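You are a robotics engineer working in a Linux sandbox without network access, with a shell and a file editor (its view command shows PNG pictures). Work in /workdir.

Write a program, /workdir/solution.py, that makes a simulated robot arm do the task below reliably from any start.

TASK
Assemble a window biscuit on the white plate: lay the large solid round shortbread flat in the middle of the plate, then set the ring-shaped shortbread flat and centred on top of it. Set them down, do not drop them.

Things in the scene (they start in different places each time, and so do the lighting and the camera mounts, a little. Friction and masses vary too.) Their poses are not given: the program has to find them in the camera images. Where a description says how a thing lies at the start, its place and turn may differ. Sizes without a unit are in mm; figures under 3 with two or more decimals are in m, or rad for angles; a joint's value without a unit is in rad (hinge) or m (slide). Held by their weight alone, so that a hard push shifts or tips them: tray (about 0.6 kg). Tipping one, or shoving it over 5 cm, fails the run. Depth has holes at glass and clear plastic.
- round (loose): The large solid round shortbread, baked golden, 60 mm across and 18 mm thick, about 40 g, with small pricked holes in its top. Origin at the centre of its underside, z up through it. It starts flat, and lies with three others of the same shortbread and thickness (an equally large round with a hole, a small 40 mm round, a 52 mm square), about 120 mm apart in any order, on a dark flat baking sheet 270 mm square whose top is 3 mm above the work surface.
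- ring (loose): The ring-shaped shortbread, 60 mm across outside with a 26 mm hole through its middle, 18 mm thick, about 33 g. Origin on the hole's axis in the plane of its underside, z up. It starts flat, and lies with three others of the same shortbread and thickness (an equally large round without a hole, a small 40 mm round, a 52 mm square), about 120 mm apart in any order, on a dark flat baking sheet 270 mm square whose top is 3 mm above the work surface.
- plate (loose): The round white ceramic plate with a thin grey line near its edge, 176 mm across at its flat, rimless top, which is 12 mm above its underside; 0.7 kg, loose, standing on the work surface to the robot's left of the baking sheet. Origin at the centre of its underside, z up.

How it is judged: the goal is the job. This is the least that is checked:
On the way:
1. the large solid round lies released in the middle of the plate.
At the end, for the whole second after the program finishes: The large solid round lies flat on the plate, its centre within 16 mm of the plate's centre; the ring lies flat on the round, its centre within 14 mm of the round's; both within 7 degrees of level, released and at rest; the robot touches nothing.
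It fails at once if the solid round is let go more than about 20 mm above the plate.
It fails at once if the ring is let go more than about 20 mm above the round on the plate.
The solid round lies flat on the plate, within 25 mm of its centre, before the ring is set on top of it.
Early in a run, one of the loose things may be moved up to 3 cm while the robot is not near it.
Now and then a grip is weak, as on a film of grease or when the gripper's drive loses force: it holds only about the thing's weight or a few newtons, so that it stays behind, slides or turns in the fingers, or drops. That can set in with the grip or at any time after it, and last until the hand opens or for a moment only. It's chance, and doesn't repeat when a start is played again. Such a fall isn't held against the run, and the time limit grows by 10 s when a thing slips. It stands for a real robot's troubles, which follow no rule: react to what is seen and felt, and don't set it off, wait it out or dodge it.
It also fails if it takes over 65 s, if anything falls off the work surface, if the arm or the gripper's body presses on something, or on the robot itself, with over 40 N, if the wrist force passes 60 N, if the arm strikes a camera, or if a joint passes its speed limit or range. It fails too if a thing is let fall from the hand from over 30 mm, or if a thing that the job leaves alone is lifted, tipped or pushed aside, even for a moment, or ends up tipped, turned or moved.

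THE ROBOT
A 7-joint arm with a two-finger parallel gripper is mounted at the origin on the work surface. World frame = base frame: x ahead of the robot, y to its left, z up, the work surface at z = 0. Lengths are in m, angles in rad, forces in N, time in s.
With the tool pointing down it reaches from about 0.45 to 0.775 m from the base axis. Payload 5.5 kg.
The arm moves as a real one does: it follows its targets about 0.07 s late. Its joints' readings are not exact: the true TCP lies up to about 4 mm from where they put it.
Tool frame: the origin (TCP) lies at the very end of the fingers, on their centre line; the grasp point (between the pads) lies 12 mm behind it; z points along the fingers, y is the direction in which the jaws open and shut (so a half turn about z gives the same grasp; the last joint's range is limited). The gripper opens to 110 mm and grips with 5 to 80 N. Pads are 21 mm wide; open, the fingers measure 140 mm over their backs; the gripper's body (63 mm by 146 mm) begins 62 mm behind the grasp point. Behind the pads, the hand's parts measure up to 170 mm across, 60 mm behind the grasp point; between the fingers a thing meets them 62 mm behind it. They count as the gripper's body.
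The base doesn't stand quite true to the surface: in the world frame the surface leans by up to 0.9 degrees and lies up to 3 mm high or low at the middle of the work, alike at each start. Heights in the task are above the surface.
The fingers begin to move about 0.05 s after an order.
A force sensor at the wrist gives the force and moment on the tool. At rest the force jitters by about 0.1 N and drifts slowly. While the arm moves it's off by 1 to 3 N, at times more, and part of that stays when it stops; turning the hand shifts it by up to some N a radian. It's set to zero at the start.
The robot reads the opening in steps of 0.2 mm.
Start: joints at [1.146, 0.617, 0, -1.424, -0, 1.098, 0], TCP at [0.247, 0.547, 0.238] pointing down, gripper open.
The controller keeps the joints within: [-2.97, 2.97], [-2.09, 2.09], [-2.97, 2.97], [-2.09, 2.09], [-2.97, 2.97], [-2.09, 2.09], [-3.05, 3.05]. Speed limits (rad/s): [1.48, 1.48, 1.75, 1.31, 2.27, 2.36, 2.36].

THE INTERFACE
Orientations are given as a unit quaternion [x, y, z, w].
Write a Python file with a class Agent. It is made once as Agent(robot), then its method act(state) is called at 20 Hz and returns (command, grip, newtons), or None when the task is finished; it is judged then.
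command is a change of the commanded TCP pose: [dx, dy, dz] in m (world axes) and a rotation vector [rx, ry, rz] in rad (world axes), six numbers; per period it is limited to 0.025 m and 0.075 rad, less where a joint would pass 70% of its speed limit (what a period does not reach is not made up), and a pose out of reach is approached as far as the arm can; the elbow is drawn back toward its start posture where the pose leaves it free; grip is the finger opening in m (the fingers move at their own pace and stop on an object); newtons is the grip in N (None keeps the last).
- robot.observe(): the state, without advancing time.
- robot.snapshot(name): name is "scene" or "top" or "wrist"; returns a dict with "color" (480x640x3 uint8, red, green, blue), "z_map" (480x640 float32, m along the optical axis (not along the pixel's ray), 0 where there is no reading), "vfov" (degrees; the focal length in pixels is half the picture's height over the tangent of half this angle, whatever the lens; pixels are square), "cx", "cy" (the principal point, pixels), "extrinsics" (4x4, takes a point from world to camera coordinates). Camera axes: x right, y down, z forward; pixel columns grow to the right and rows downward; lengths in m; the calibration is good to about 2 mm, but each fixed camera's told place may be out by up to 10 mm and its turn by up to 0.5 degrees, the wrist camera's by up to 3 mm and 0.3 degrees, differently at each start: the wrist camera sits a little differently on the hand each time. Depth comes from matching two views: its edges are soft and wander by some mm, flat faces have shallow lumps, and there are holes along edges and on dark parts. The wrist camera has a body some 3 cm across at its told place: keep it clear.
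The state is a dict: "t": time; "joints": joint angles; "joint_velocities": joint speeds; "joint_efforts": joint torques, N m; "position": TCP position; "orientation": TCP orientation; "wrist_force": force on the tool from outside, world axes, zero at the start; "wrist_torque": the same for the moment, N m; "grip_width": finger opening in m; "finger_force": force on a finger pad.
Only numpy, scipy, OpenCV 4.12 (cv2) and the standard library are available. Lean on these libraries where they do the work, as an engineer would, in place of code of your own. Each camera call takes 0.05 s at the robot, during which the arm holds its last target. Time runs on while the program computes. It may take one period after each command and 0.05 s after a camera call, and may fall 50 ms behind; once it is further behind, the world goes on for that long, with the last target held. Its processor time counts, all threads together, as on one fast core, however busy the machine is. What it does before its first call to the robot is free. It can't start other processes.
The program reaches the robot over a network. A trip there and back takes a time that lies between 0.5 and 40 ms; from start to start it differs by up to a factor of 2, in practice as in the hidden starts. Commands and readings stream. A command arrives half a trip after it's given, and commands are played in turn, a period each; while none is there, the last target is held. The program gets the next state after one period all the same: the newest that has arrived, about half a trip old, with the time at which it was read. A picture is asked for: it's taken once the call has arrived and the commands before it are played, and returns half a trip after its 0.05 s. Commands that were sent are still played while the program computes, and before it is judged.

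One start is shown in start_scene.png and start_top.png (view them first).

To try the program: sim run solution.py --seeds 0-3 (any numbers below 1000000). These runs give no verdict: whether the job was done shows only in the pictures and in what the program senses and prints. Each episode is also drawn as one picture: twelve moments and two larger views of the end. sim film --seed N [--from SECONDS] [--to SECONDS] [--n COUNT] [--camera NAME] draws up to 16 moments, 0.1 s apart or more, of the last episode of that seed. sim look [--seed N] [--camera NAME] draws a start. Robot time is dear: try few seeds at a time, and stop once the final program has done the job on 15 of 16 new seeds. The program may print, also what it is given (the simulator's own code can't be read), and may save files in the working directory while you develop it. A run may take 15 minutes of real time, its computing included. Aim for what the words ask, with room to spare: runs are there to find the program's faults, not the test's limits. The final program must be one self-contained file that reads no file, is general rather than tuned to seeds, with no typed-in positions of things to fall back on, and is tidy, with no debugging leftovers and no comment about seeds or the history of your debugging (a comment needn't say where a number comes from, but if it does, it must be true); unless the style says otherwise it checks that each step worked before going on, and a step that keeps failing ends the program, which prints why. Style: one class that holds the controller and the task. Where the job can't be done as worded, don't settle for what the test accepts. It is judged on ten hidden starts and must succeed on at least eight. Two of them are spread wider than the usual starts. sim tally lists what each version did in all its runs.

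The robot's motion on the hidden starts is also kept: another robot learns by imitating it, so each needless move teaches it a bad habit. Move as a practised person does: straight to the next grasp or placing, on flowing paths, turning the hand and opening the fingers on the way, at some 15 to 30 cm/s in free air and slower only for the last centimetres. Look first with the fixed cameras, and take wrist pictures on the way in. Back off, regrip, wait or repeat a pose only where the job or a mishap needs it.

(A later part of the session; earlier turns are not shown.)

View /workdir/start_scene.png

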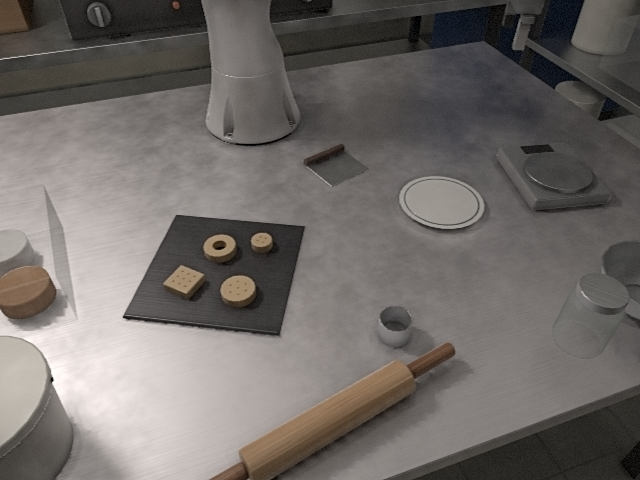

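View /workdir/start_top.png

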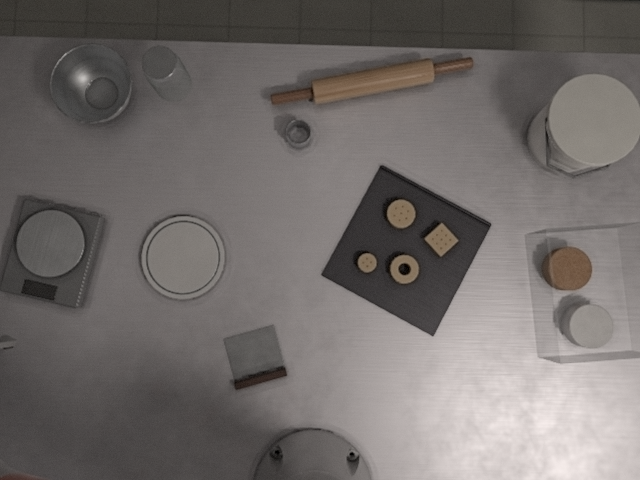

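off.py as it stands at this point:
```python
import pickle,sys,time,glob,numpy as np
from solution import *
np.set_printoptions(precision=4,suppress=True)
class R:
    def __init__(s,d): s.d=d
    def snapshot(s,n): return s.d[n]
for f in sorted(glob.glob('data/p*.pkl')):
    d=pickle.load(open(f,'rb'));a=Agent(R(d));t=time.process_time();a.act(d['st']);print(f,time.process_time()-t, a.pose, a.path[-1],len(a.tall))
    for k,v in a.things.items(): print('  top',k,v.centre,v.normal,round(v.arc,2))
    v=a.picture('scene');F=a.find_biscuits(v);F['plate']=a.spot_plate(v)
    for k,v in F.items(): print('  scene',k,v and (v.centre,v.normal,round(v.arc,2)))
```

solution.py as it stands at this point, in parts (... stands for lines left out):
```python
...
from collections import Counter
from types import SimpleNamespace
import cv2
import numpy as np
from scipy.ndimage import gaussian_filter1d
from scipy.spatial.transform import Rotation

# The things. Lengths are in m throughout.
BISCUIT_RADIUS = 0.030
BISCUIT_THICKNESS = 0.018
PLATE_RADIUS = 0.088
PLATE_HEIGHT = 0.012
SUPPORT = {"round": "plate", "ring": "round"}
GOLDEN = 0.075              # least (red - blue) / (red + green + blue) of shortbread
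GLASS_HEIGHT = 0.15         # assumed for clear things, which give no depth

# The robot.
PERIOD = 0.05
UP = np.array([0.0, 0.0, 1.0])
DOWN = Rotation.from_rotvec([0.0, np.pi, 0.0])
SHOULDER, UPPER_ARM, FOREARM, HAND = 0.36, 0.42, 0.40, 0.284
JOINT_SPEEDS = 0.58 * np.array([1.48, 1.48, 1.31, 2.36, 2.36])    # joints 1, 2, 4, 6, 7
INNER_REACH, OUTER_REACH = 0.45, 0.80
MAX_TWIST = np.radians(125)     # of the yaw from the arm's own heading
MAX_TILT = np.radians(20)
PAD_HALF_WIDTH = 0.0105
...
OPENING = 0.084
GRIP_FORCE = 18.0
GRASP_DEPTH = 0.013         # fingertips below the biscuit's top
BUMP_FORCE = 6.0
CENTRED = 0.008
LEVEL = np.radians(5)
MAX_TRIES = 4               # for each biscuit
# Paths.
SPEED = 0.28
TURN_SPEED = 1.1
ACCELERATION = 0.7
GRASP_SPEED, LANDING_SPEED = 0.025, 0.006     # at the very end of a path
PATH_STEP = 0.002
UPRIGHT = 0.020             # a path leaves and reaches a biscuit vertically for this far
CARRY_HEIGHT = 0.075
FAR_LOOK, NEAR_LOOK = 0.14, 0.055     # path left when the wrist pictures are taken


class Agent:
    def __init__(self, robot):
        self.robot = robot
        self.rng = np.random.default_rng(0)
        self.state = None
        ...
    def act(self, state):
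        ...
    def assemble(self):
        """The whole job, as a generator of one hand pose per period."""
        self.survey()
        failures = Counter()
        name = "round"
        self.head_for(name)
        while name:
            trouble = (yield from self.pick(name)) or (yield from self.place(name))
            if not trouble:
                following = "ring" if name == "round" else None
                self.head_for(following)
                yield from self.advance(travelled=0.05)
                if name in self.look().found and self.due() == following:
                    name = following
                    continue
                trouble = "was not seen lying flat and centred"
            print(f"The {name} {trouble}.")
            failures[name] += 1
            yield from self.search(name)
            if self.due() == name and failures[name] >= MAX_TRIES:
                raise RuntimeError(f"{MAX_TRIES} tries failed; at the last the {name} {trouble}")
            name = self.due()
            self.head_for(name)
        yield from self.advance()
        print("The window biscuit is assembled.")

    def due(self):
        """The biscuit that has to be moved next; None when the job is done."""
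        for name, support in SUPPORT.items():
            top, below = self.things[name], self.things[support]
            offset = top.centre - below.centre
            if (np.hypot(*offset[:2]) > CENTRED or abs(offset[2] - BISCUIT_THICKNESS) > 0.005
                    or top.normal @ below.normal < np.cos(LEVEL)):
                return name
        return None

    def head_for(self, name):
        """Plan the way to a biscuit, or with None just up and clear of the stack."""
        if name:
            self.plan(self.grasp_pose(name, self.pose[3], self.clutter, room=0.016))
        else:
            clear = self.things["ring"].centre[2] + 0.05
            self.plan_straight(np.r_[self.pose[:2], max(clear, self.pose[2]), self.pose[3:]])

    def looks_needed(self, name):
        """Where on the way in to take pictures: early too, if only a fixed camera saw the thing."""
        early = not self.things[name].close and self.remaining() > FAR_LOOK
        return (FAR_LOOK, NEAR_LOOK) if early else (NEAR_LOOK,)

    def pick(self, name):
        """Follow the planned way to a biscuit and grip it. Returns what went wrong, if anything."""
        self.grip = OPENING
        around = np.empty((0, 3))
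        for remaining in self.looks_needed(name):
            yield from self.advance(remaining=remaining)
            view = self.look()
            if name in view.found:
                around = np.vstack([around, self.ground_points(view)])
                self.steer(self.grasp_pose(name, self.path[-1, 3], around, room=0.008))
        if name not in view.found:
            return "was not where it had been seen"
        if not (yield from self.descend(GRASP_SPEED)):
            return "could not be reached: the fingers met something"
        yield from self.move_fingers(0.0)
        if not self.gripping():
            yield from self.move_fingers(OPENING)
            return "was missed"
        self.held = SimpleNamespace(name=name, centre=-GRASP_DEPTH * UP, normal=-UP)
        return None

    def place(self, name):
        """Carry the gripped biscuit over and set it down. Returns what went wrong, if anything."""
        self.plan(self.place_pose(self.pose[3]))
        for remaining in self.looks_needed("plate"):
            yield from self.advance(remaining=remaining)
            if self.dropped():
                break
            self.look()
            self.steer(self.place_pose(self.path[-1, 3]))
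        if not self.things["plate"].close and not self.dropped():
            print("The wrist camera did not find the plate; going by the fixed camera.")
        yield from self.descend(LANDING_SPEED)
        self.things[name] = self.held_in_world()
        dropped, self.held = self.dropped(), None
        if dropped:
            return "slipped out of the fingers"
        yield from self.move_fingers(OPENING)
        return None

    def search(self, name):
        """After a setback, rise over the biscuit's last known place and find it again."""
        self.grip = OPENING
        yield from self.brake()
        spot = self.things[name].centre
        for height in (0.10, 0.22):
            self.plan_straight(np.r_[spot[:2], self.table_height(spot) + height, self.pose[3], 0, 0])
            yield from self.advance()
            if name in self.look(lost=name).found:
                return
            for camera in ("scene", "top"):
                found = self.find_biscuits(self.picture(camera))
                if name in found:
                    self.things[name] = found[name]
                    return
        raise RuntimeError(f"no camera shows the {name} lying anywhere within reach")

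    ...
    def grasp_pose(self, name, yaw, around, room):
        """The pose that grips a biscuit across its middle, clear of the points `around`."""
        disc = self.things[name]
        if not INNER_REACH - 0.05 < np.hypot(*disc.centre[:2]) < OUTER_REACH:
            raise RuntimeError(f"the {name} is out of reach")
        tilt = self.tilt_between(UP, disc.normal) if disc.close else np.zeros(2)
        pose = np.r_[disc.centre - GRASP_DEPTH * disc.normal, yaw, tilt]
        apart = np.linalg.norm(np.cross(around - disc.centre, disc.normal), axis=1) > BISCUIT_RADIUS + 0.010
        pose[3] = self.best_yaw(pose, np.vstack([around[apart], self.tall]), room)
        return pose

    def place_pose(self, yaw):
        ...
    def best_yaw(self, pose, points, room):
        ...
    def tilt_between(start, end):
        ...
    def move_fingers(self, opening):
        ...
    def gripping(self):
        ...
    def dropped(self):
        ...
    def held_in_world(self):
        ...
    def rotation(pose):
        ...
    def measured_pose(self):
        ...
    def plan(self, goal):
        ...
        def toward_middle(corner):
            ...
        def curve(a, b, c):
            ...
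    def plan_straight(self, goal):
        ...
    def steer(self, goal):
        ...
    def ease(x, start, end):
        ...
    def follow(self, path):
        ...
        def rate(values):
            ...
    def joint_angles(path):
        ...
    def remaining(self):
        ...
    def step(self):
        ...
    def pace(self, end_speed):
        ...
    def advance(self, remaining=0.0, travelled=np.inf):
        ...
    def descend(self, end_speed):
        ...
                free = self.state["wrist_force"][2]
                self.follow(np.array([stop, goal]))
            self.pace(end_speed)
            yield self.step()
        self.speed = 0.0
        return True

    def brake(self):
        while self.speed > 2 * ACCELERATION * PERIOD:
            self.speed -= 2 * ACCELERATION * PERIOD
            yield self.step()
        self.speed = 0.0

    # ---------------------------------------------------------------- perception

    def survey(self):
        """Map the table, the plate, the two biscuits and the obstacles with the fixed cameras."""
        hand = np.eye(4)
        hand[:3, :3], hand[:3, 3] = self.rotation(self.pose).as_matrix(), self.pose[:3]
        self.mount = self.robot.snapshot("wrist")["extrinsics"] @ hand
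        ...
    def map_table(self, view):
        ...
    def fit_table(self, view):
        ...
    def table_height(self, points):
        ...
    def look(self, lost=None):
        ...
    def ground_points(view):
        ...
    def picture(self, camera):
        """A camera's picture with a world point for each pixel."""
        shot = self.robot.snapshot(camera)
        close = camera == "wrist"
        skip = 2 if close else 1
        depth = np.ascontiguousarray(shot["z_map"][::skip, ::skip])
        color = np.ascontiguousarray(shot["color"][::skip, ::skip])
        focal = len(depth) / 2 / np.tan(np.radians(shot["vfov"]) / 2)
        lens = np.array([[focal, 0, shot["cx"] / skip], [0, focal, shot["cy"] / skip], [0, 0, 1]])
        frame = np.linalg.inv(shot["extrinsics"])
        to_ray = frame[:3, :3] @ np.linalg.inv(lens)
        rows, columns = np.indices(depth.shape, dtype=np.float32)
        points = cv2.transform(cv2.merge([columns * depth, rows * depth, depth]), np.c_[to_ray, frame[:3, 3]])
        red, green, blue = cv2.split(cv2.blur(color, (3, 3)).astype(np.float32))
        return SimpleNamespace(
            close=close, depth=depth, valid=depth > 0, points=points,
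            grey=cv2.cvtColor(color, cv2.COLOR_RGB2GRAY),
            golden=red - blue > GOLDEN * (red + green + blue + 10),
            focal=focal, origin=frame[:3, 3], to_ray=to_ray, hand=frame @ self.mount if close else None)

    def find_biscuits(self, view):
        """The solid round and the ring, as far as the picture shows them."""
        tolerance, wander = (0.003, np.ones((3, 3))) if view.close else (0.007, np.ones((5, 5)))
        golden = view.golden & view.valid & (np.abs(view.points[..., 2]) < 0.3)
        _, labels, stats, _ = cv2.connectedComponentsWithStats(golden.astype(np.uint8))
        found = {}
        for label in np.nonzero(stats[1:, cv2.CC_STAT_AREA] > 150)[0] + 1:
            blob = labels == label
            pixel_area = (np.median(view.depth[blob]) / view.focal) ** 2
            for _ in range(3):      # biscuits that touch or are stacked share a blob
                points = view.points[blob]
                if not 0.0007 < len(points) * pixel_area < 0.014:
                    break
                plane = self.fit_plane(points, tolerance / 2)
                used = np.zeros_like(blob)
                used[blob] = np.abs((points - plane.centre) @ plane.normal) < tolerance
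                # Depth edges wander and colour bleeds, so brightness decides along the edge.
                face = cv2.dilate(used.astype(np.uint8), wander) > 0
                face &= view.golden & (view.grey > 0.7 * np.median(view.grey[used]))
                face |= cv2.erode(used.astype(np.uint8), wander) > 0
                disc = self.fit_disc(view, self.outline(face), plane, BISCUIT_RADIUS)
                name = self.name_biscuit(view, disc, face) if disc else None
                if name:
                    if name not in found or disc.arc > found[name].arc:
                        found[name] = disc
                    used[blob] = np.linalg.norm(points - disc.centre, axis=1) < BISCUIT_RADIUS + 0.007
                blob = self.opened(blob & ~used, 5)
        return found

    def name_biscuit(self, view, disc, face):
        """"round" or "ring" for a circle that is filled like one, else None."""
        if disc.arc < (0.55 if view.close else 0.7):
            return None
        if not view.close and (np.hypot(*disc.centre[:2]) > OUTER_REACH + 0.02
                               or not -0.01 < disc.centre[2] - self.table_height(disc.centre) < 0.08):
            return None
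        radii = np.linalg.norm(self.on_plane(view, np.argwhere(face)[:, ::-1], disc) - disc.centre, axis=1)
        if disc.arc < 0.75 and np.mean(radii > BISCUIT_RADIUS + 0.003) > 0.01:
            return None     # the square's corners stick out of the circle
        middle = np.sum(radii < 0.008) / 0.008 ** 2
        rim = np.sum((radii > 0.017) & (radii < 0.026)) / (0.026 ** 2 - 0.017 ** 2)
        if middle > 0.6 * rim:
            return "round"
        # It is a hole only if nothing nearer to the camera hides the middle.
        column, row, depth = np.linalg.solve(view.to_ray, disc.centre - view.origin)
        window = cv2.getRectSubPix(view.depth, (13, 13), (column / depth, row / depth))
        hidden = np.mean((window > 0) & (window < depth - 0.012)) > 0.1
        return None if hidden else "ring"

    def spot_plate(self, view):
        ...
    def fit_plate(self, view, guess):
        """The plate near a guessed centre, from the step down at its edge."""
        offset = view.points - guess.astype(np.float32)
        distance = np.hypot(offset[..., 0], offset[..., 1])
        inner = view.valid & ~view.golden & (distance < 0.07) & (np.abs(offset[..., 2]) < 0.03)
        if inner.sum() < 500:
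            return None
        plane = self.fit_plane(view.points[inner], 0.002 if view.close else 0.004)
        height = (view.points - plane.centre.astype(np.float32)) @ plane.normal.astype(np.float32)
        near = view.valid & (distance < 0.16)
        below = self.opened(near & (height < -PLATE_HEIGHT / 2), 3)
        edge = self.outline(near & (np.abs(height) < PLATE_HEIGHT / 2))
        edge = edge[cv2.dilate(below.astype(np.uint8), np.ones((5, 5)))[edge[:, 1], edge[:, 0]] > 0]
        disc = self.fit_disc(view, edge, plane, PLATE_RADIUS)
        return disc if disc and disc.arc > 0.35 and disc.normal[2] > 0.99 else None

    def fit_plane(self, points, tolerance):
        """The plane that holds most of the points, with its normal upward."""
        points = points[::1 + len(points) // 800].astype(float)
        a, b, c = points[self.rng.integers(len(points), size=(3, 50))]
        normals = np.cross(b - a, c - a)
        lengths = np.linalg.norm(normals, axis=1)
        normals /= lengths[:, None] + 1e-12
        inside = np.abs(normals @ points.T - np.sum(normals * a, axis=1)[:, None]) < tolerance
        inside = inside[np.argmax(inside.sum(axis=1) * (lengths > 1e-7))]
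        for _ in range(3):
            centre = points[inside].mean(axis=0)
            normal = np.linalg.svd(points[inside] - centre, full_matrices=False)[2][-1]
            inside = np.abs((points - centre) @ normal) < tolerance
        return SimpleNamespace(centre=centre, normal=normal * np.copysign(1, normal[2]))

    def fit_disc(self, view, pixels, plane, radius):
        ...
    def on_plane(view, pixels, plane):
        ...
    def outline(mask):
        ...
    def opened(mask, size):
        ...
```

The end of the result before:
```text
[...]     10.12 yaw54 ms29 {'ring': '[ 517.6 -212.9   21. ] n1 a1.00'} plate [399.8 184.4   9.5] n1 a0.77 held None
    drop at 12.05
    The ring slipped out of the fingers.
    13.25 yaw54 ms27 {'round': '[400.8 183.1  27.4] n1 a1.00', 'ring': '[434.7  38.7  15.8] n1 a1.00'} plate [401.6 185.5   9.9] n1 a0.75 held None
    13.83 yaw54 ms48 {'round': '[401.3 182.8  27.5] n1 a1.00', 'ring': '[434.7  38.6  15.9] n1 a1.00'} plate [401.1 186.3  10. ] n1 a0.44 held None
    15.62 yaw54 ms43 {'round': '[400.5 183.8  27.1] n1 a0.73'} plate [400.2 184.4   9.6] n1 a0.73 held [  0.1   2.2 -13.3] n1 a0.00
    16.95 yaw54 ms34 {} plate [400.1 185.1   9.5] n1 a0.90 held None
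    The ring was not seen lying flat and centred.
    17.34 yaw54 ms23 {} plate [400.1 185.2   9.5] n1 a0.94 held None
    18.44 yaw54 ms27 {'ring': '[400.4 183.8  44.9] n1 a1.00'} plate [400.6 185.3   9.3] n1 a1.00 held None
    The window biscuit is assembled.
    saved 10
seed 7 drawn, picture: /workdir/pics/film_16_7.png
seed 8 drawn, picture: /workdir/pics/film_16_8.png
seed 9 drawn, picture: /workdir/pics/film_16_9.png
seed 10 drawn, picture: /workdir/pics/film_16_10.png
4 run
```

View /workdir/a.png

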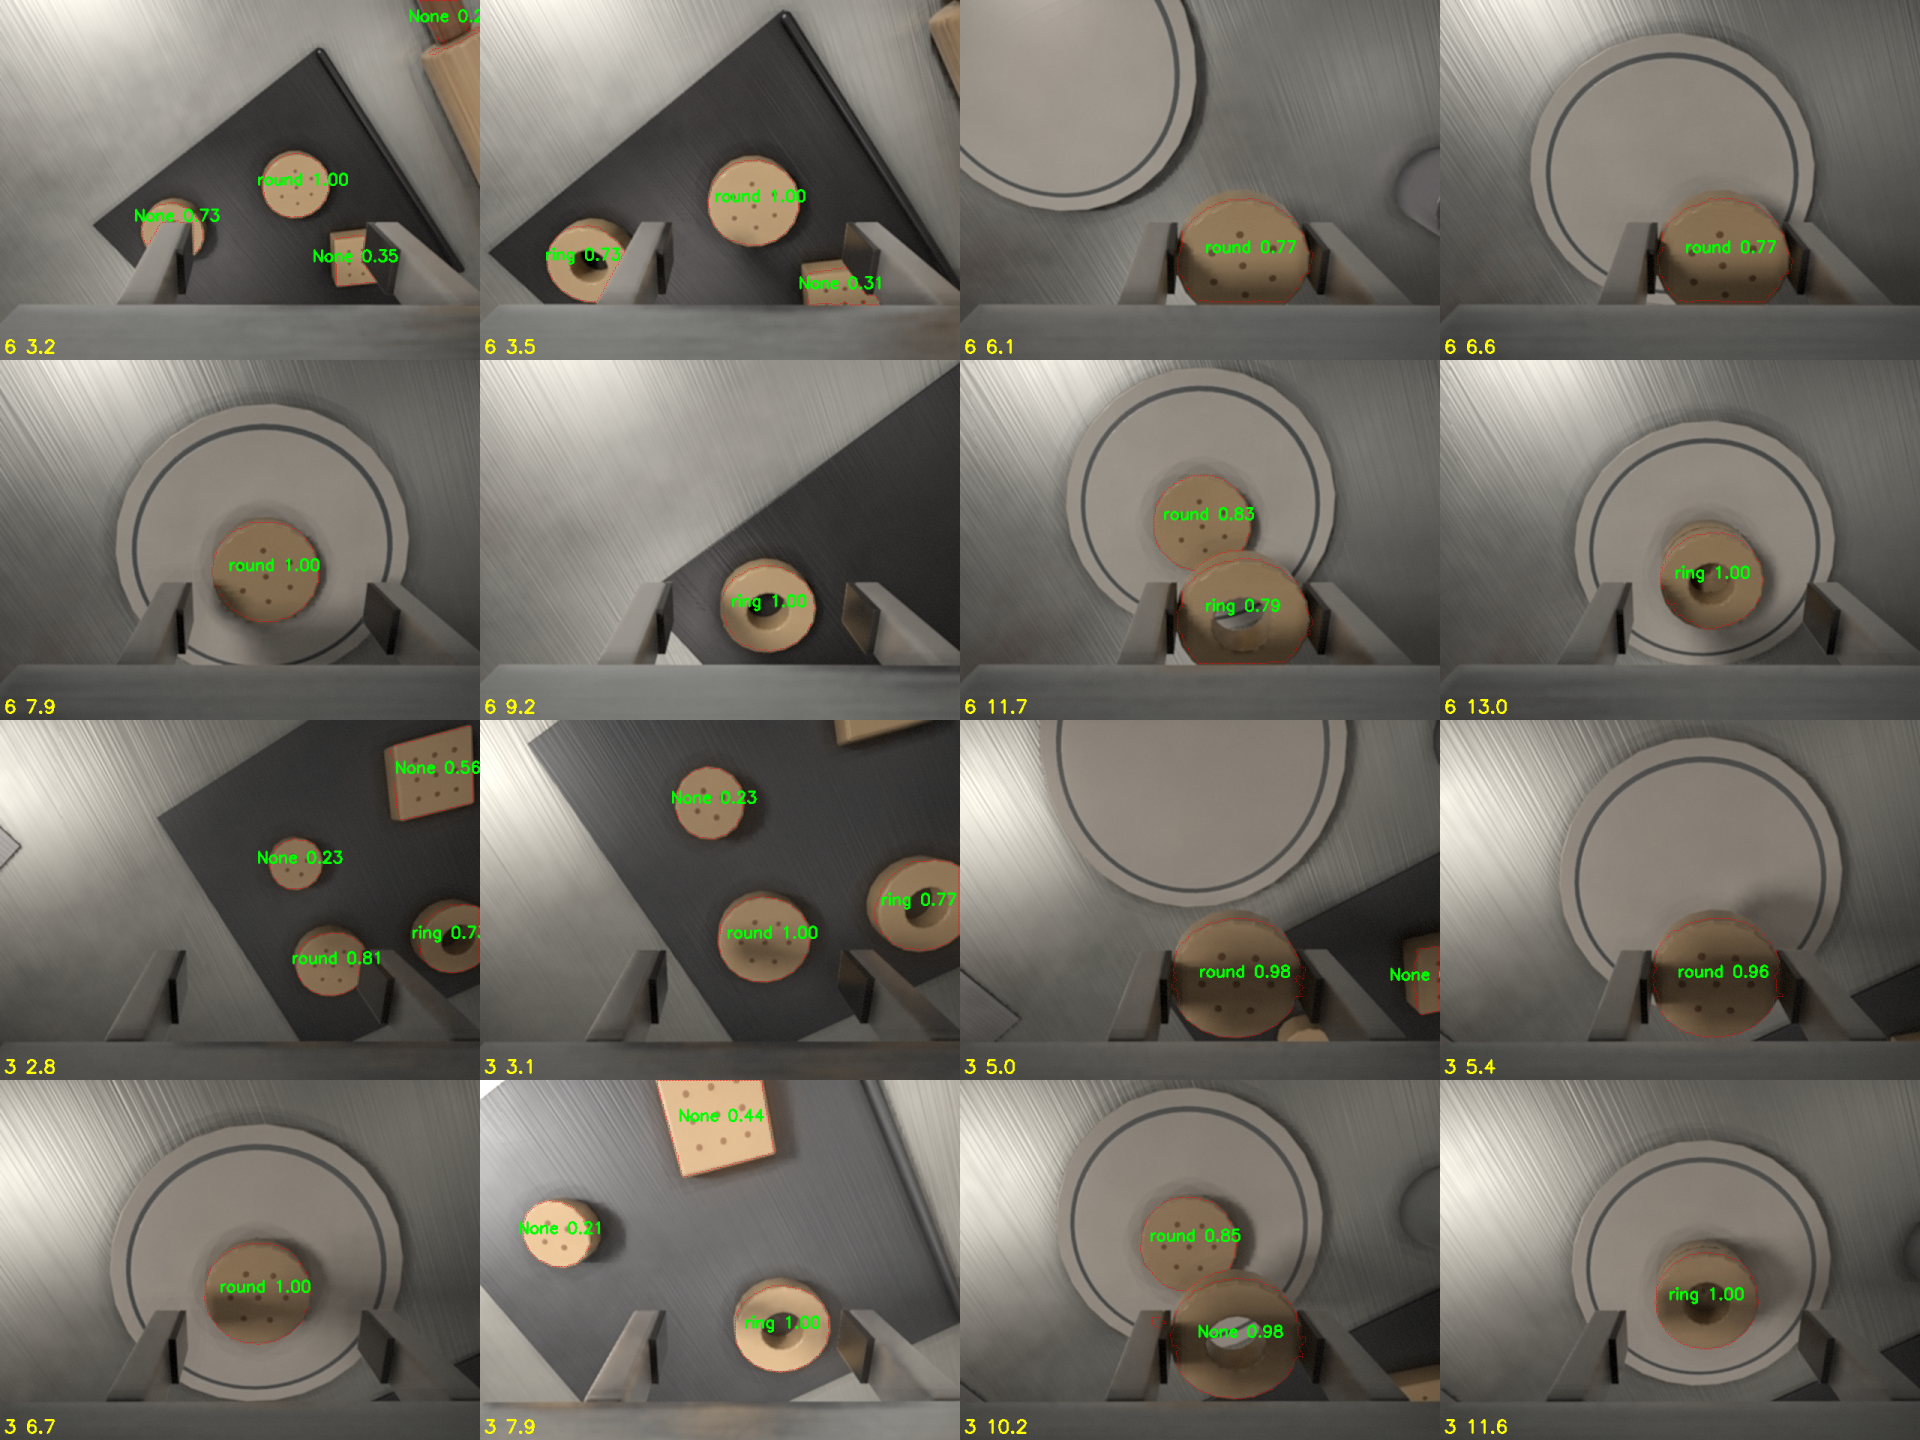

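```bash
cd /workdir; python3 - <<'E'
s=open('solution.py').read()
old=s[s.index("        window = cv2.getRectSubPix"):s.index('        return None if hidden else "ring"')]
s=s.replace(old,'''        window = np.zeros(face.shape, np.uint8)
        cv2.circle(window, (round(column / depth), round(row / depth)), round(0.008 * view.focal / depth), 1, -1)
        heights = (view.points[(window > 0) & view.valid] - disc.centre) @ disc.normal
        hidden = np.sum(heights > 0.008) > 0.1 * window.sum()
''')
open('solution.py','w').write(s)
E
cat > reg.py <<'E'
import pickle,sys,glob,numpy as np
from solution import *
np.set_printoptions(precision=3,suppress=True)
class R:
    def snapshot(s,n): return s.d
class A(Agent):
    def name_biscuit(s,view,disc,face):
        r=super().name_biscuit(view,disc,face)
        c=s.robot.d['color'][::2,::2] if view.close else s.robot.d['color']
        c=cv2.blur(c,(3,3))[cv2.erode(face.astype('u1'),np.ones((5,5)))>0].astype(float)
        ch=np.percentile((c[:,0]-c[:,2])/(c.sum(1)+10),5) if len(c) else 0
        s.out.append('%s:%.2f'%(r,disc.arc)+('/%.3f'%ch if r else '') if r or disc.arc>.55 else '');return r
for f in sorted(glob.glob('data/r*.pkl'),key=lambda f:int(f[6:-4]))[int(sys.argv[1]):]:
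    shots,log=pickle.load(open(f,'rb'));r=R();a=A(r);a.mount=np.eye(4);print(f)
    for n,t,d,*_ in shots[1:]:
        r.d=d;v=a.picture(n);a.out=[]
        if a.table is None: a.map_table(v)
        a.find_biscuits(v);c=cv2.blur(d['color'],(3,3)).astype(float)
        print('   ',n[0],' '.join(o for o in a.out if o),'bg%.3f'%np.median((c[...,0]-c[...,2])/(c.sum(-1)+10)),end=' |')
    print()
E
python3 reg.py 0; python3 off.py | cut -c1-60
```

```text
data/r0.pkl
    t ring:1.00/0.105 round:1.00/0.106 bg0.016 |    w ring:0.56/0.156 round:0.69/0.148 bg0.027 |    w ring:1.00/0.146 round:1.00/0.145 bg0.023 |    w round:1.00/0.101 bg0.029 |    w round:1.00/0.099 bg0.030 |    w round:1.00/0.104 bg0.031 |    w ring:1.00/0.135 None:0.56 bg0.020 |    w ring:1.00/0.128 bg0.017 |    w ring:1.00/0.089 bg0.027 |    w ring:1.00/0.088 bg0.029 |    w ring:1.00/0.104 bg0.030 |
data/r1.pkl
    t ring:1.00/0.110 round:1.00/0.114 bg0.022 |    w ring:1.00/0.137 round:1.00/0.137 bg0.029 |    w round:1.00/0.128 bg0.020 |    w round:1.00/0.145 bg0.037 |    w round:1.00/0.145 bg0.037 |    w round:1.00/0.139 bg0.037 |    w ring:1.00/0.153 bg0.035 |    w ring:1.00/0.153 bg0.033 |    w round:1.00/0.084 ring:1.00/0.140 bg0.037 |    w ring:1.00/0.137 bg0.036 |    w ring:1.00/0.135 bg0.036 |
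data/r2.pkl
    t round:1.00/0.109 ring:1.00/0.103 bg0.022 |    w None:0.58 round:1.00/0.144 ring:1.00/0.145 bg0.032 |    w round:1.00/0.149 bg0.032 |    w round:0.88/0.150 bg0.036 |    w round:1.00/0.149 bg0.036 |    w ring:1.00/0.151 bg0.029 |    w ring:0.85/0.149 round:0.90/0.148 bg0.035 |    w ring:1.00/0.148 bg0.035 |
data/r3.pkl
    t ring:1.00/0.105 round:1.00/0.106 bg0.016 |    w None:0.56 ring:0.73/0.154 round:0.81/0.148 bg0.027 |    w ring:0.77/0.147 round:1.00/0.144 bg0.026 |    w round:0.98/0.148 bg0.031 |    w round:0.96/0.148 bg0.031 |    w round:1.00/0.144 bg0.031 |    w ring:1.00/0.131 bg0.012 |    w ring:0.98/0.147 round:0.85/0.144 bg0.031 |    w ring:1.00/0.142 bg0.029 |
data/r4.pkl
    t round:1.00/0.110 ring:1.00/0.106 bg0.013 |    w None:0.56 round:1.00/0.134 ring:1.00/0.136 bg0.026 |    w None:0.60 round:1.00/0.131 bg0.021 |    w round:1.00/0.151 bg0.034 |    w round:1.00/0.152 bg0.033 |    w round:1.00/0.150 bg0.031 |    w ring:1.00/0.129 bg0.018 |    w ring:1.00/0.149 round:0.77/0.147 bg0.032 |    w ring:1.00/0.148 bg0.031 |
data/r5.pkl
    t round:1.00/0.112 ring:0.75/0.111 bg0.014 |    w round:1.00/0.153 bg0.034 |    w round:1.00/0.149 bg0.034 |    w round:1.00/0.156 bg0.039 |    w round:1.00/0.157 bg0.040 |    w round:1.00/0.158 bg0.039 |    w None:0.58 bg0.020 |    w None:0.58 ring:1.00/0.139 bg0.018 |    w ring:1.00/0.156 round:0.98/0.161 bg0.040 |    w ring:1.00/0.156 bg0.038 |
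data/r6.pkl
    t None:0.56 round:1.00/0.111 ring:1.00/0.109 bg0.007 |    w round:1.00/0.141 None:0.73 bg0.021 |    w round:1.00/0.137 ring:0.73/0.137 bg0.021 |    w round:0.77/0.144 bg0.025 |    w round:0.77/0.147 bg0.024 |    w round:1.00/0.148 bg0.024 |    w ring:1.00/0.136 bg0.020 |    w ring:0.79/0.144 round:0.83/0.150 bg0.024 |    w ring:1.00/0.147 bg0.023 |
data/r7.pkl
    t ring:1.00/0.102 round:1.00/0.106 bg0.016 |    w ring:1.00/0.147 round:1.00/0.143 bg0.028 |    w ring:1.00/0.147 round:1.00/0.143 bg0.027 |    w round:1.00/0.151 bg0.035 |    w round:0.98/0.150 bg0.033 |    w round:1.00/0.146 bg0.032 |    w ring:1.00/0.147 bg0.028 |    w ring:1.00/0.150 round:0.85/0.143 bg0.032 |    w ring:1.00/0.144 bg0.031 |
data/r8.pkl
    t ring:0.98/0.101 round:1.00/0.106 bg0.007 |    w ring:1.00/0.132 round:1.00/0.138 bg0.022 |    w round:1.00/0.132 bg0.021 |    w ring:0.65/0.128 round:1.00/0.133 bg0.022 |    w round:1.00/0.132 bg0.021 |    w round:0.98/0.147 bg0.029 |    w round:1.00/0.149 bg0.026 |    w round:1.00/0.150 bg0.025 |    w ring:1.00/0.127 bg0.014 |    w ring:1.00/0.146 round:0.77/0.148 bg0.026 |    w ring:1.00/0.149 bg0.024 |
data/r9.pkl
    t round:1.00/0.120 ring:1.00/0.117 bg0.031 |    w round:1.00/0.143 bg0.042 |    w round:1.00/0.137 ring:1.00/0.146 bg0.042 |    w round:1.00/0.139 bg0.044 |    w round:1.00/0.142 bg0.044 |    w round:0.98/0.148 bg0.044 |    w round:0.98/0.143 bg0.044 |    w ring:1.00/0.142 bg0.042 |    w ring:0.98/0.147 round:0.85/0.147 bg0.045 |    w ring:1.00/0.141 bg0.044 |
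data/r10.pkl
    t round:0.98/0.117 ring:1.00/0.107 bg0.008 |    w round:1.00/0.126 ring:1.00/0.131 bg0.020 |    w round:1.00/0.124 ring:1.00/0.128 bg0.019 |    w round:1.00/0.149 bg0.024 |    w round:1.00/0.159 bg0.025 |    w round:1.00/0.154 bg0.025 |    w None:0.56 ring:1.00/0.145 bg0.021 |    w round:1.00/0.121 ring:1.00/0.141 bg0.024 |    w round:1.00/0.090 ring:1.00/0.140 bg0.024 |    w ring:0.98/0.158 round:0.73/0.152 bg0.025 |    w ring:1.00/0.154 bg0.024 |    w ring:1.00/0.153 bg0.024 |    s  bg0.015 |    t  bg0.008 |    w ring:1.00/0.149 bg0.023 |
data/r11.pkl
    t round:0.90/0.112 ring:1.00/0.107 bg0.011 |    s ring:0.83/0.101 None:0.65 bg0.016 |    w round:1.00/0.138 bg0.020 |    w round:1.00/0.130 bg0.015 |    w round:0.96/0.129 bg0.024 |    w round:1.00/0.126 bg0.024 |    w round:1.00/0.135 bg0.024 |    w ring:0.60/0.123 bg0.016 |    w ring:1.00/0.108 bg0.017 |    w ring:1.00/0.115 round:0.73/0.146 bg0.024 |    w round:1.00/0.137 ring:1.00/0.122 bg0.023 |    w round:1.00/0.149 ring:1.00/0.127 bg0.025 |    w ring:1.00/0.108 round:0.75/0.144 bg0.024 |    w ring:1.00/0.126 bg0.023 |
data/p0.pkl 0.10013429600000001 [ 0.248   0.5451  0.2375  1.
  top round [ 0.5708 -0.1299  0.0309] [-0.0023 -0.0301  0.99
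  top ring [ 0.5491 -0.3105  0.0301] [-0.0127  0.0741  0.997
  top plate [0.4807 0.2908 0.0212] [-0.0199 -0.0054  0.9998]
  scene round (array([ 0.5601, -0.1231,  0.0167]), array([-0
  scene plate (array([0.4657, 0.2996, 0.0086]), array([0.004
data/p1.pkl 0.0907610769999998 [ 0.2481  0.5452  0.2374  1.1
  top round [ 0.6719 -0.2172  0.0333] [0.0214 0.0566 0.9982]
  top ring [ 0.5863 -0.2904  0.0308] [-0.0604 -0.1202  0.990
  top plate [0.4041 0.2262 0.0188] [-0.0101 -0.0057  0.9999]
  scene ring (array([ 0.5862, -0.2846,  0.0163]), array([ 0.
  scene round (array([ 0.6729, -0.2114,  0.0179]), array([-0
  scene plate (array([0.3997, 0.235 , 0.0035]), array([-0.02
data/p2.pkl 0.09753078600000009 [ 0.2481  0.5451  0.2372  1.
  top ring [ 0.5891 -0.082   0.0214] [-0.026  -0.0585  0.997
  top round [ 0.4871 -0.2133  0.0226] [-0.0092  0.0422  0.99
  top plate [0.6362 0.2988 0.0144] [-0.0097  0.0089  0.9999]
  scene round (array([ 0.4776, -0.2147,  0.0312]), array([-0
  scene ring (array([ 0.578 , -0.0826,  0.031 ]), array([-0.
  scene plate (array([0.6235, 0.2967, 0.0241]), array([-0.00
data/p3.pkl 0.09390143800000006 [ 0.248   0.5451  0.2372  1.
  top ring [ 0.6173 -0.1082  0.0181] [-0.0193 -0.0548  0.998
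  top round [ 0.5176 -0.0882  0.0181] [0.012  0.0377 0.9992]
  top plate [0.5033 0.2248 0.011 ] [-0.0101 -0.0154  0.9998]
  scene round (array([ 0.5297, -0.1052,  0.0162]), array([-0
  scene ring (array([ 0.6293, -0.125 ,  0.0175]), array([-0.
  scene plate (array([0.5107, 0.2094, 0.0077]), array([-0.01
```

```bash
cd /workdir; python3 - <<'E'
s=open('solution.py').read()
def rep(a,b):
    global s
    assert s.count(a)==1,a
    s=s.replace(a,b)
def between(a,b,new):
    global s
    i=s.index(a);j=s.index(b,i);s=s[:i]+new+s[j:]
rep("GOLDEN = 0.075              # least (red - blue) / (red + green + blue) of shortbread",
    "GOLDEN = 0.048              # how much warmer in colour than the picture's median shortbread is")
rep('''astype(np.float32))
        return SimpleNamespace(
''','''astype(np.float32))
        warmth = (red - blue) / (red + green + blue + 10)
        return SimpleNamespace(
''')
rep("golden=red - blue > GOLDEN * (red + green + blue + 10),","golden=warmth > np.median(warmth[::8, ::8]) + GOLDEN,")
rep('''                plane = self.fit_plane(points, tolerance / 2)
''','''                if view.close:
                    plane = self.fit_plane(points, tolerance / 2)
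                else:       # from afar, depth is too coarse to show a tilt
                    plane = SimpleNamespace(centre=points[np.argsort(points[:, 2])[3 * len(points) // 4]], normal=UP)
''')
rep("tilt = self.tilt_between(UP, disc.normal) if disc.close else np.zeros(2)\n        pose = np.r_[disc.centre - GRASP_DEPTH * disc.normal, yaw, tilt]",
    "pose = np.r_[disc.centre - GRASP_DEPTH * disc.normal, yaw, self.tilt_between(UP, disc.normal)]")
between("        while name:\n","    def due(",'''        while name:
            trouble = (yield from self.pick(name)) or (yield from self.place(name))
            if not trouble:
                following = "ring" if name == "round" else None
                if following:
                    self.head_for(following)
                    yield from self.advance(travelled=CHECK_HEIGHT)
                else:
                    self.plan_straight(self.pose + np.r_[CHECK_HEIGHT * UP, 0, 0, 0])
                    yield from self.advance()
                if name in self.look().found and self.due() == following:
                    name = following
                    continue
                trouble = "was not seen lying flat and centred"
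            print(f"The {name} {trouble}.")
            failures[name] += 1
            yield from self.search(name)
            if self.due() and failures[name] >= MAX_TRIES:
                raise RuntimeError(f"{MAX_TRIES} tries failed; at the last the {name} {trouble}")
            name = self.due()
            if name:
                self.head_for(name)
        print("The window biscuit is assembled.")

''')
between("    def head_for(","    def looks_needed",'''    def head_for(self, name):
        """Plan the way to a biscuit."""
        self.plan(self.grasp_pose(name, self.pose[3], self.clutter, room=0.016))

''')
rep("CARRY_HEIGHT = 0.075\n","CARRY_HEIGHT = 0.075\nCHECK_HEIGHT = 0.055        # how far the hand has left a placed biscuit when it looks back\n")
rep('''        if not self.things["plate"].close and not self.dropped():
            print("The wrist camera did not find the plate; going by the fixed camera.")
''','''        if not self.things["plate"].close and not self.dropped():
            yield from self.hover(self.things["plate"].centre, 0.16)
            self.look()
            if not self.things["plate"].close:
                raise RuntimeError("the wrist camera does not find the plate")
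            self.plan(self.place_pose(self.pose[3]))
''')
rep('''        self.grip = OPENING
        yield from self.brake()
        spot = self.things[name].centre
        for height in (0.10, 0.22):
            self.plan_straight(np.r_[spot[:2], self.table_height(spot) + height, self.pose[3], 0, 0])
            yield from self.advance()
''','''        self.grip = OPENING
        for height in (0.10, 0.22):
            yield from self.hover(self.things[name].centre, height)
''')
between("    def brake(","    # ---------------------------------------------------------------- perception",'''    def hover(self, spot, height):
        """Break off the present move and go to look down on a spot."""
        while self.speed > 2 * ACCELERATION * PERIOD:
            self.speed -= 2 * ACCELERATION * PERIOD
            yield self.step()
        self.speed = 0.0
        self.plan_straight(np.r_[spot[:2], self.table_height(spot) + height, self.pose[3], 0, 0])
        yield from self.advance()

''')
between("        if inner.sum() < 500:","    def fit_plane(",'''        near = view.valid & (distance < 0.16)
        for _ in range(2):      # after a poor guess, the first plane may be the table's
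            if inner.sum() < 500:
                break
            plane = self.fit_plane(view.points[inner], 0.002 if view.close else 0.004)
            height = (view.points - plane.centre.astype(np.float32)) @ plane.normal.astype(np.float32)
            below = self.opened(near & (height < -PLATE_HEIGHT / 2), 3)
            edge = self.outline(near & (np.abs(height) < PLATE_HEIGHT / 2))
            edge = edge[cv2.dilate(below.astype(np.uint8), np.ones((5, 5)))[edge[:, 1], edge[:, 0]] > 0]
            disc = self.fit_disc(view, edge, plane, PLATE_RADIUS)
            if disc and disc.arc > 0.35 and disc.normal[2] > 0.99:
                return disc
            inner &= height > PLATE_HEIGHT / 2
        return None

''')
open('solution.py','w').write(s)
E
cat > stress.py <<'E'
import pickle,glob,numpy as np
from solution import *
class R:
    def snapshot(s,n): return s.d
tops=[pickle.load(open(f,'rb'))['top'] for f in sorted(glob.glob('data/p*.pkl'))]+[pickle.load(open(f,'rb'))[0][1][2] for f in sorted(glob.glob('data/r*.pkl'))]
for d in tops:
    r=R();a=Agent(r);ref=None;o=[]
    for g in ([1,1,1],[.55,.55,.55],[1.5,1.5,1.5],[1.08,1,.92],[.92,1,1.08]):
        r.d=dict(d,color=np.clip(d['color']*np.array(g),0,255).astype('u1'));v=a.picture('top');a.map_table(v);F=a.find_biscuits(v);F['plate']=a.spot_plate(v);ref=ref or F
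        o.append(' '.join('%.2f%s'%(F[k].arc,'!'*int(np.linalg.norm(F[k].centre-ref[k].centre)>.005)) if F.get(k) else 'MISS' for k in('round','ring','plate')))
    print(' | '.join(o))
for f in sorted(glob.glob('data/p*.pkl')):
    d=pickle.load(open(f,'rb'));r.d=d['top'];a.map_table(a.picture('top'));r.d=d['scene'];print({k:round(v.arc,2) for k,v in a.find_biscuits(a.picture('scene')).items()})
E
python3 stress.py; python3 reg.py 0 | sed 's#/0\.[0-9]*##g; s/bg0\.[0-9]*//g; s/  */ /g'
```

```text
1.00 1.00 0.92 | 1.00 1.00 0.90 | 1.00 1.00 0.88 | 1.00 1.00 0.92 | 1.00 1.00 0.90
1.00 1.00 0.88 | 1.00 1.00 0.85 | 1.00 1.00 0.85 | 1.00 1.00 0.88 | 1.00 1.00 0.83
1.00 1.00 0.98 | 1.00 1.00 0.98 | 1.00 1.00 0.98 | 1.00 1.00 0.98 | 1.00 1.00 0.98
1.00 0.98 0.96 | 1.00 0.98 0.94 | 1.00 0.98 0.96 | 1.00 0.98 0.98 | 1.00 0.98 0.96
1.00 1.00 0.92 | 1.00 1.00 0.92 | 1.00 1.00 0.92 | 1.00 1.00 0.90 | 1.00 1.00 0.92
1.00 1.00 0.83 | 1.00 1.00 0.83 | 1.00 1.00 0.88 | 1.00 1.00 0.83 | 1.00 1.00 0.83
0.98 1.00 1.00 | 0.98 1.00 1.00 | 0.98 1.00 1.00 | 0.98 1.00 0.98 | 0.96 1.00 0.96
0.98 1.00 0.94 | 1.00 1.00 0.94 | 1.00 1.00 0.94 | 0.98 1.00 0.94 | 1.00 1.00 0.94
1.00 1.00 0.90 | 1.00 1.00 0.92 | 1.00 1.00 0.90 | 1.00 1.00 0.90 | 1.00 1.00 0.92
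1.00 1.00 0.92 | 1.00 1.00 0.92 | 1.00 1.00 0.92 | 1.00 1.00 0.90 | 1.00 1.00 0.92
1.00 1.00 0.88 | 1.00 1.00 0.94 | 1.00 1.00 0.94 | 1.00 1.00 0.94 | 1.00 1.00 0.94
0.98 1.00 0.98 | 0.98 1.00 0.98 | 0.98 1.00 0.98 | 0.98 1.00 0.98 | 0.98 1.00 0.98
1.00 1.00 0.79 | 1.00 1.00 0.83 | 1.00 1.00 0.81 | 1.00 1.00 0.81 | 1.00 1.00 0.81
1.00 1.00 1.00 | 1.00 1.00 1.00 | 1.00 1.00 1.00 | 1.00 1.00 1.00 | 1.00 1.00 1.00
1.00 1.00 0.98 | 1.00 1.00 0.94 | 1.00 1.00 0.96 | 1.00 1.00 0.96 | 1.00 1.00 0.94
1.00 1.00 0.90 | 1.00 1.00 0.90 | 1.00 1.00 0.94 | 1.00 1.00 0.94 | 1.00 1.00 0.96
{'round': np.float64(0.9), 'ring': np.float64(0.92)}
{'ring': np.float64(0.85), 'round': np.float64(0.85)}
{'round': np.float64(0.98), 'ring': np.float64(0.94)}
{'round': np.float64(0.9), 'ring': np.float64(1.0)}
data/r0.pkl
 t ring:1.00 round:1.00 | w ring:0.56 round:0.69 | w ring:1.00 round:1.00 | w round:1.00 | w round:1.00 | w round:1.00 | w ring:1.00 | w ring:1.00 | w ring:1.00 | w ring:1.00 | w ring:1.00 |
data/r1.pkl
 t ring:1.00 round:1.00 | w ring:1.00 round:1.00 | w round:1.00 | w round:1.00 | w round:1.00 | w round:1.00 | w ring:1.00 | w ring:1.00 | w round:0.75 ring:1.00 | w ring:1.00 | w ring:1.00 |
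data/r2.pkl
 t round:1.00 ring:1.00 | w round:1.00 ring:1.00 | w round:1.00 | w round:0.88 | w round:1.00 | w ring:1.00 | w ring:0.85 round:0.90 | w ring:1.00 |
data/r3.pkl
 t ring:1.00 round:1.00 | w ring:0.73 round:0.81 | w ring:0.77 round:1.00 | w round:0.98 | w round:0.96 | w round:1.00 | w ring:1.00 | w ring:0.98 round:0.85 | w ring:1.00 |
data/r4.pkl
 t round:1.00 ring:1.00 | w None:0.56 round:1.00 ring:1.00 | w None:0.60 round:1.00 | w round:1.00 | w round:1.00 | w round:1.00 | w ring:1.00 | w ring:1.00 round:0.77 | w ring:1.00 |
data/r5.pkl
 t round:0.98 ring:1.00 | w round:1.00 | w round:1.00 | w round:1.00 | w round:1.00 | w round:1.00 | w None:0.56 | w None:0.58 ring:1.00 | w ring:1.00 round:0.98 | w ring:1.00 |
data/r6.pkl
 t None:0.56 round:1.00 ring:1.00 | w round:1.00 None:0.73 | w round:1.00 ring:0.73 | w round:0.77 | w round:0.79 | w round:1.00 | w ring:1.00 | w ring:0.79 round:0.83 | w ring:1.00 |
data/r7.pkl
 t ring:1.00 round:1.00 | w ring:1.00 round:1.00 | w ring:1.00 round:1.00 | w round:1.00 | w round:0.98 | w round:1.00 | w ring:1.00 | w ring:1.00 round:0.85 | w ring:1.00 |
data/r8.pkl
 t ring:1.00 round:1.00 | w ring:1.00 round:1.00 | w round:1.00 | w ring:0.65 round:1.00 | w round:1.00 | w round:0.98 | w round:1.00 | w round:1.00 | w ring:1.00 | w ring:1.00 round:0.77 | w ring:1.00 |
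data/r9.pkl
 t round:1.00 ring:1.00 | w round:1.00 | w round:1.00 ring:1.00 | w round:1.00 | w round:1.00 | w round:0.98 | w round:0.98 | w ring:1.00 | w ring:0.98 round:0.83 | w ring:1.00 |
data/r10.pkl
 t round:0.98 ring:1.00 | w None:0.56 round:1.00 ring:1.00 | w round:1.00 ring:1.00 | w round:1.00 | w round:0.98 | w round:1.00 | w None:0.56 ring:1.00 | w round:1.00 ring:1.00 | w round:1.00 ring:1.00 | w ring:0.98 round:0.73 | w ring:1.00 | w ring:1.00 | s None:0.58 | t | w ring:1.00 |
data/r11.pkl
 t round:0.98 ring:1.00 | s ring:0.94 round:0.94 | w round:1.00 | w round:1.00 | w round:0.96 | w round:1.00 | w round:1.00 | w ring:0.60 | w ring:1.00 | w ring:1.00 round:0.73 | w round:1.00 ring:1.00 | w round:1.00 ring:1.00 | w ring:1.00 round:0.75 | w ring:1.00 |
```

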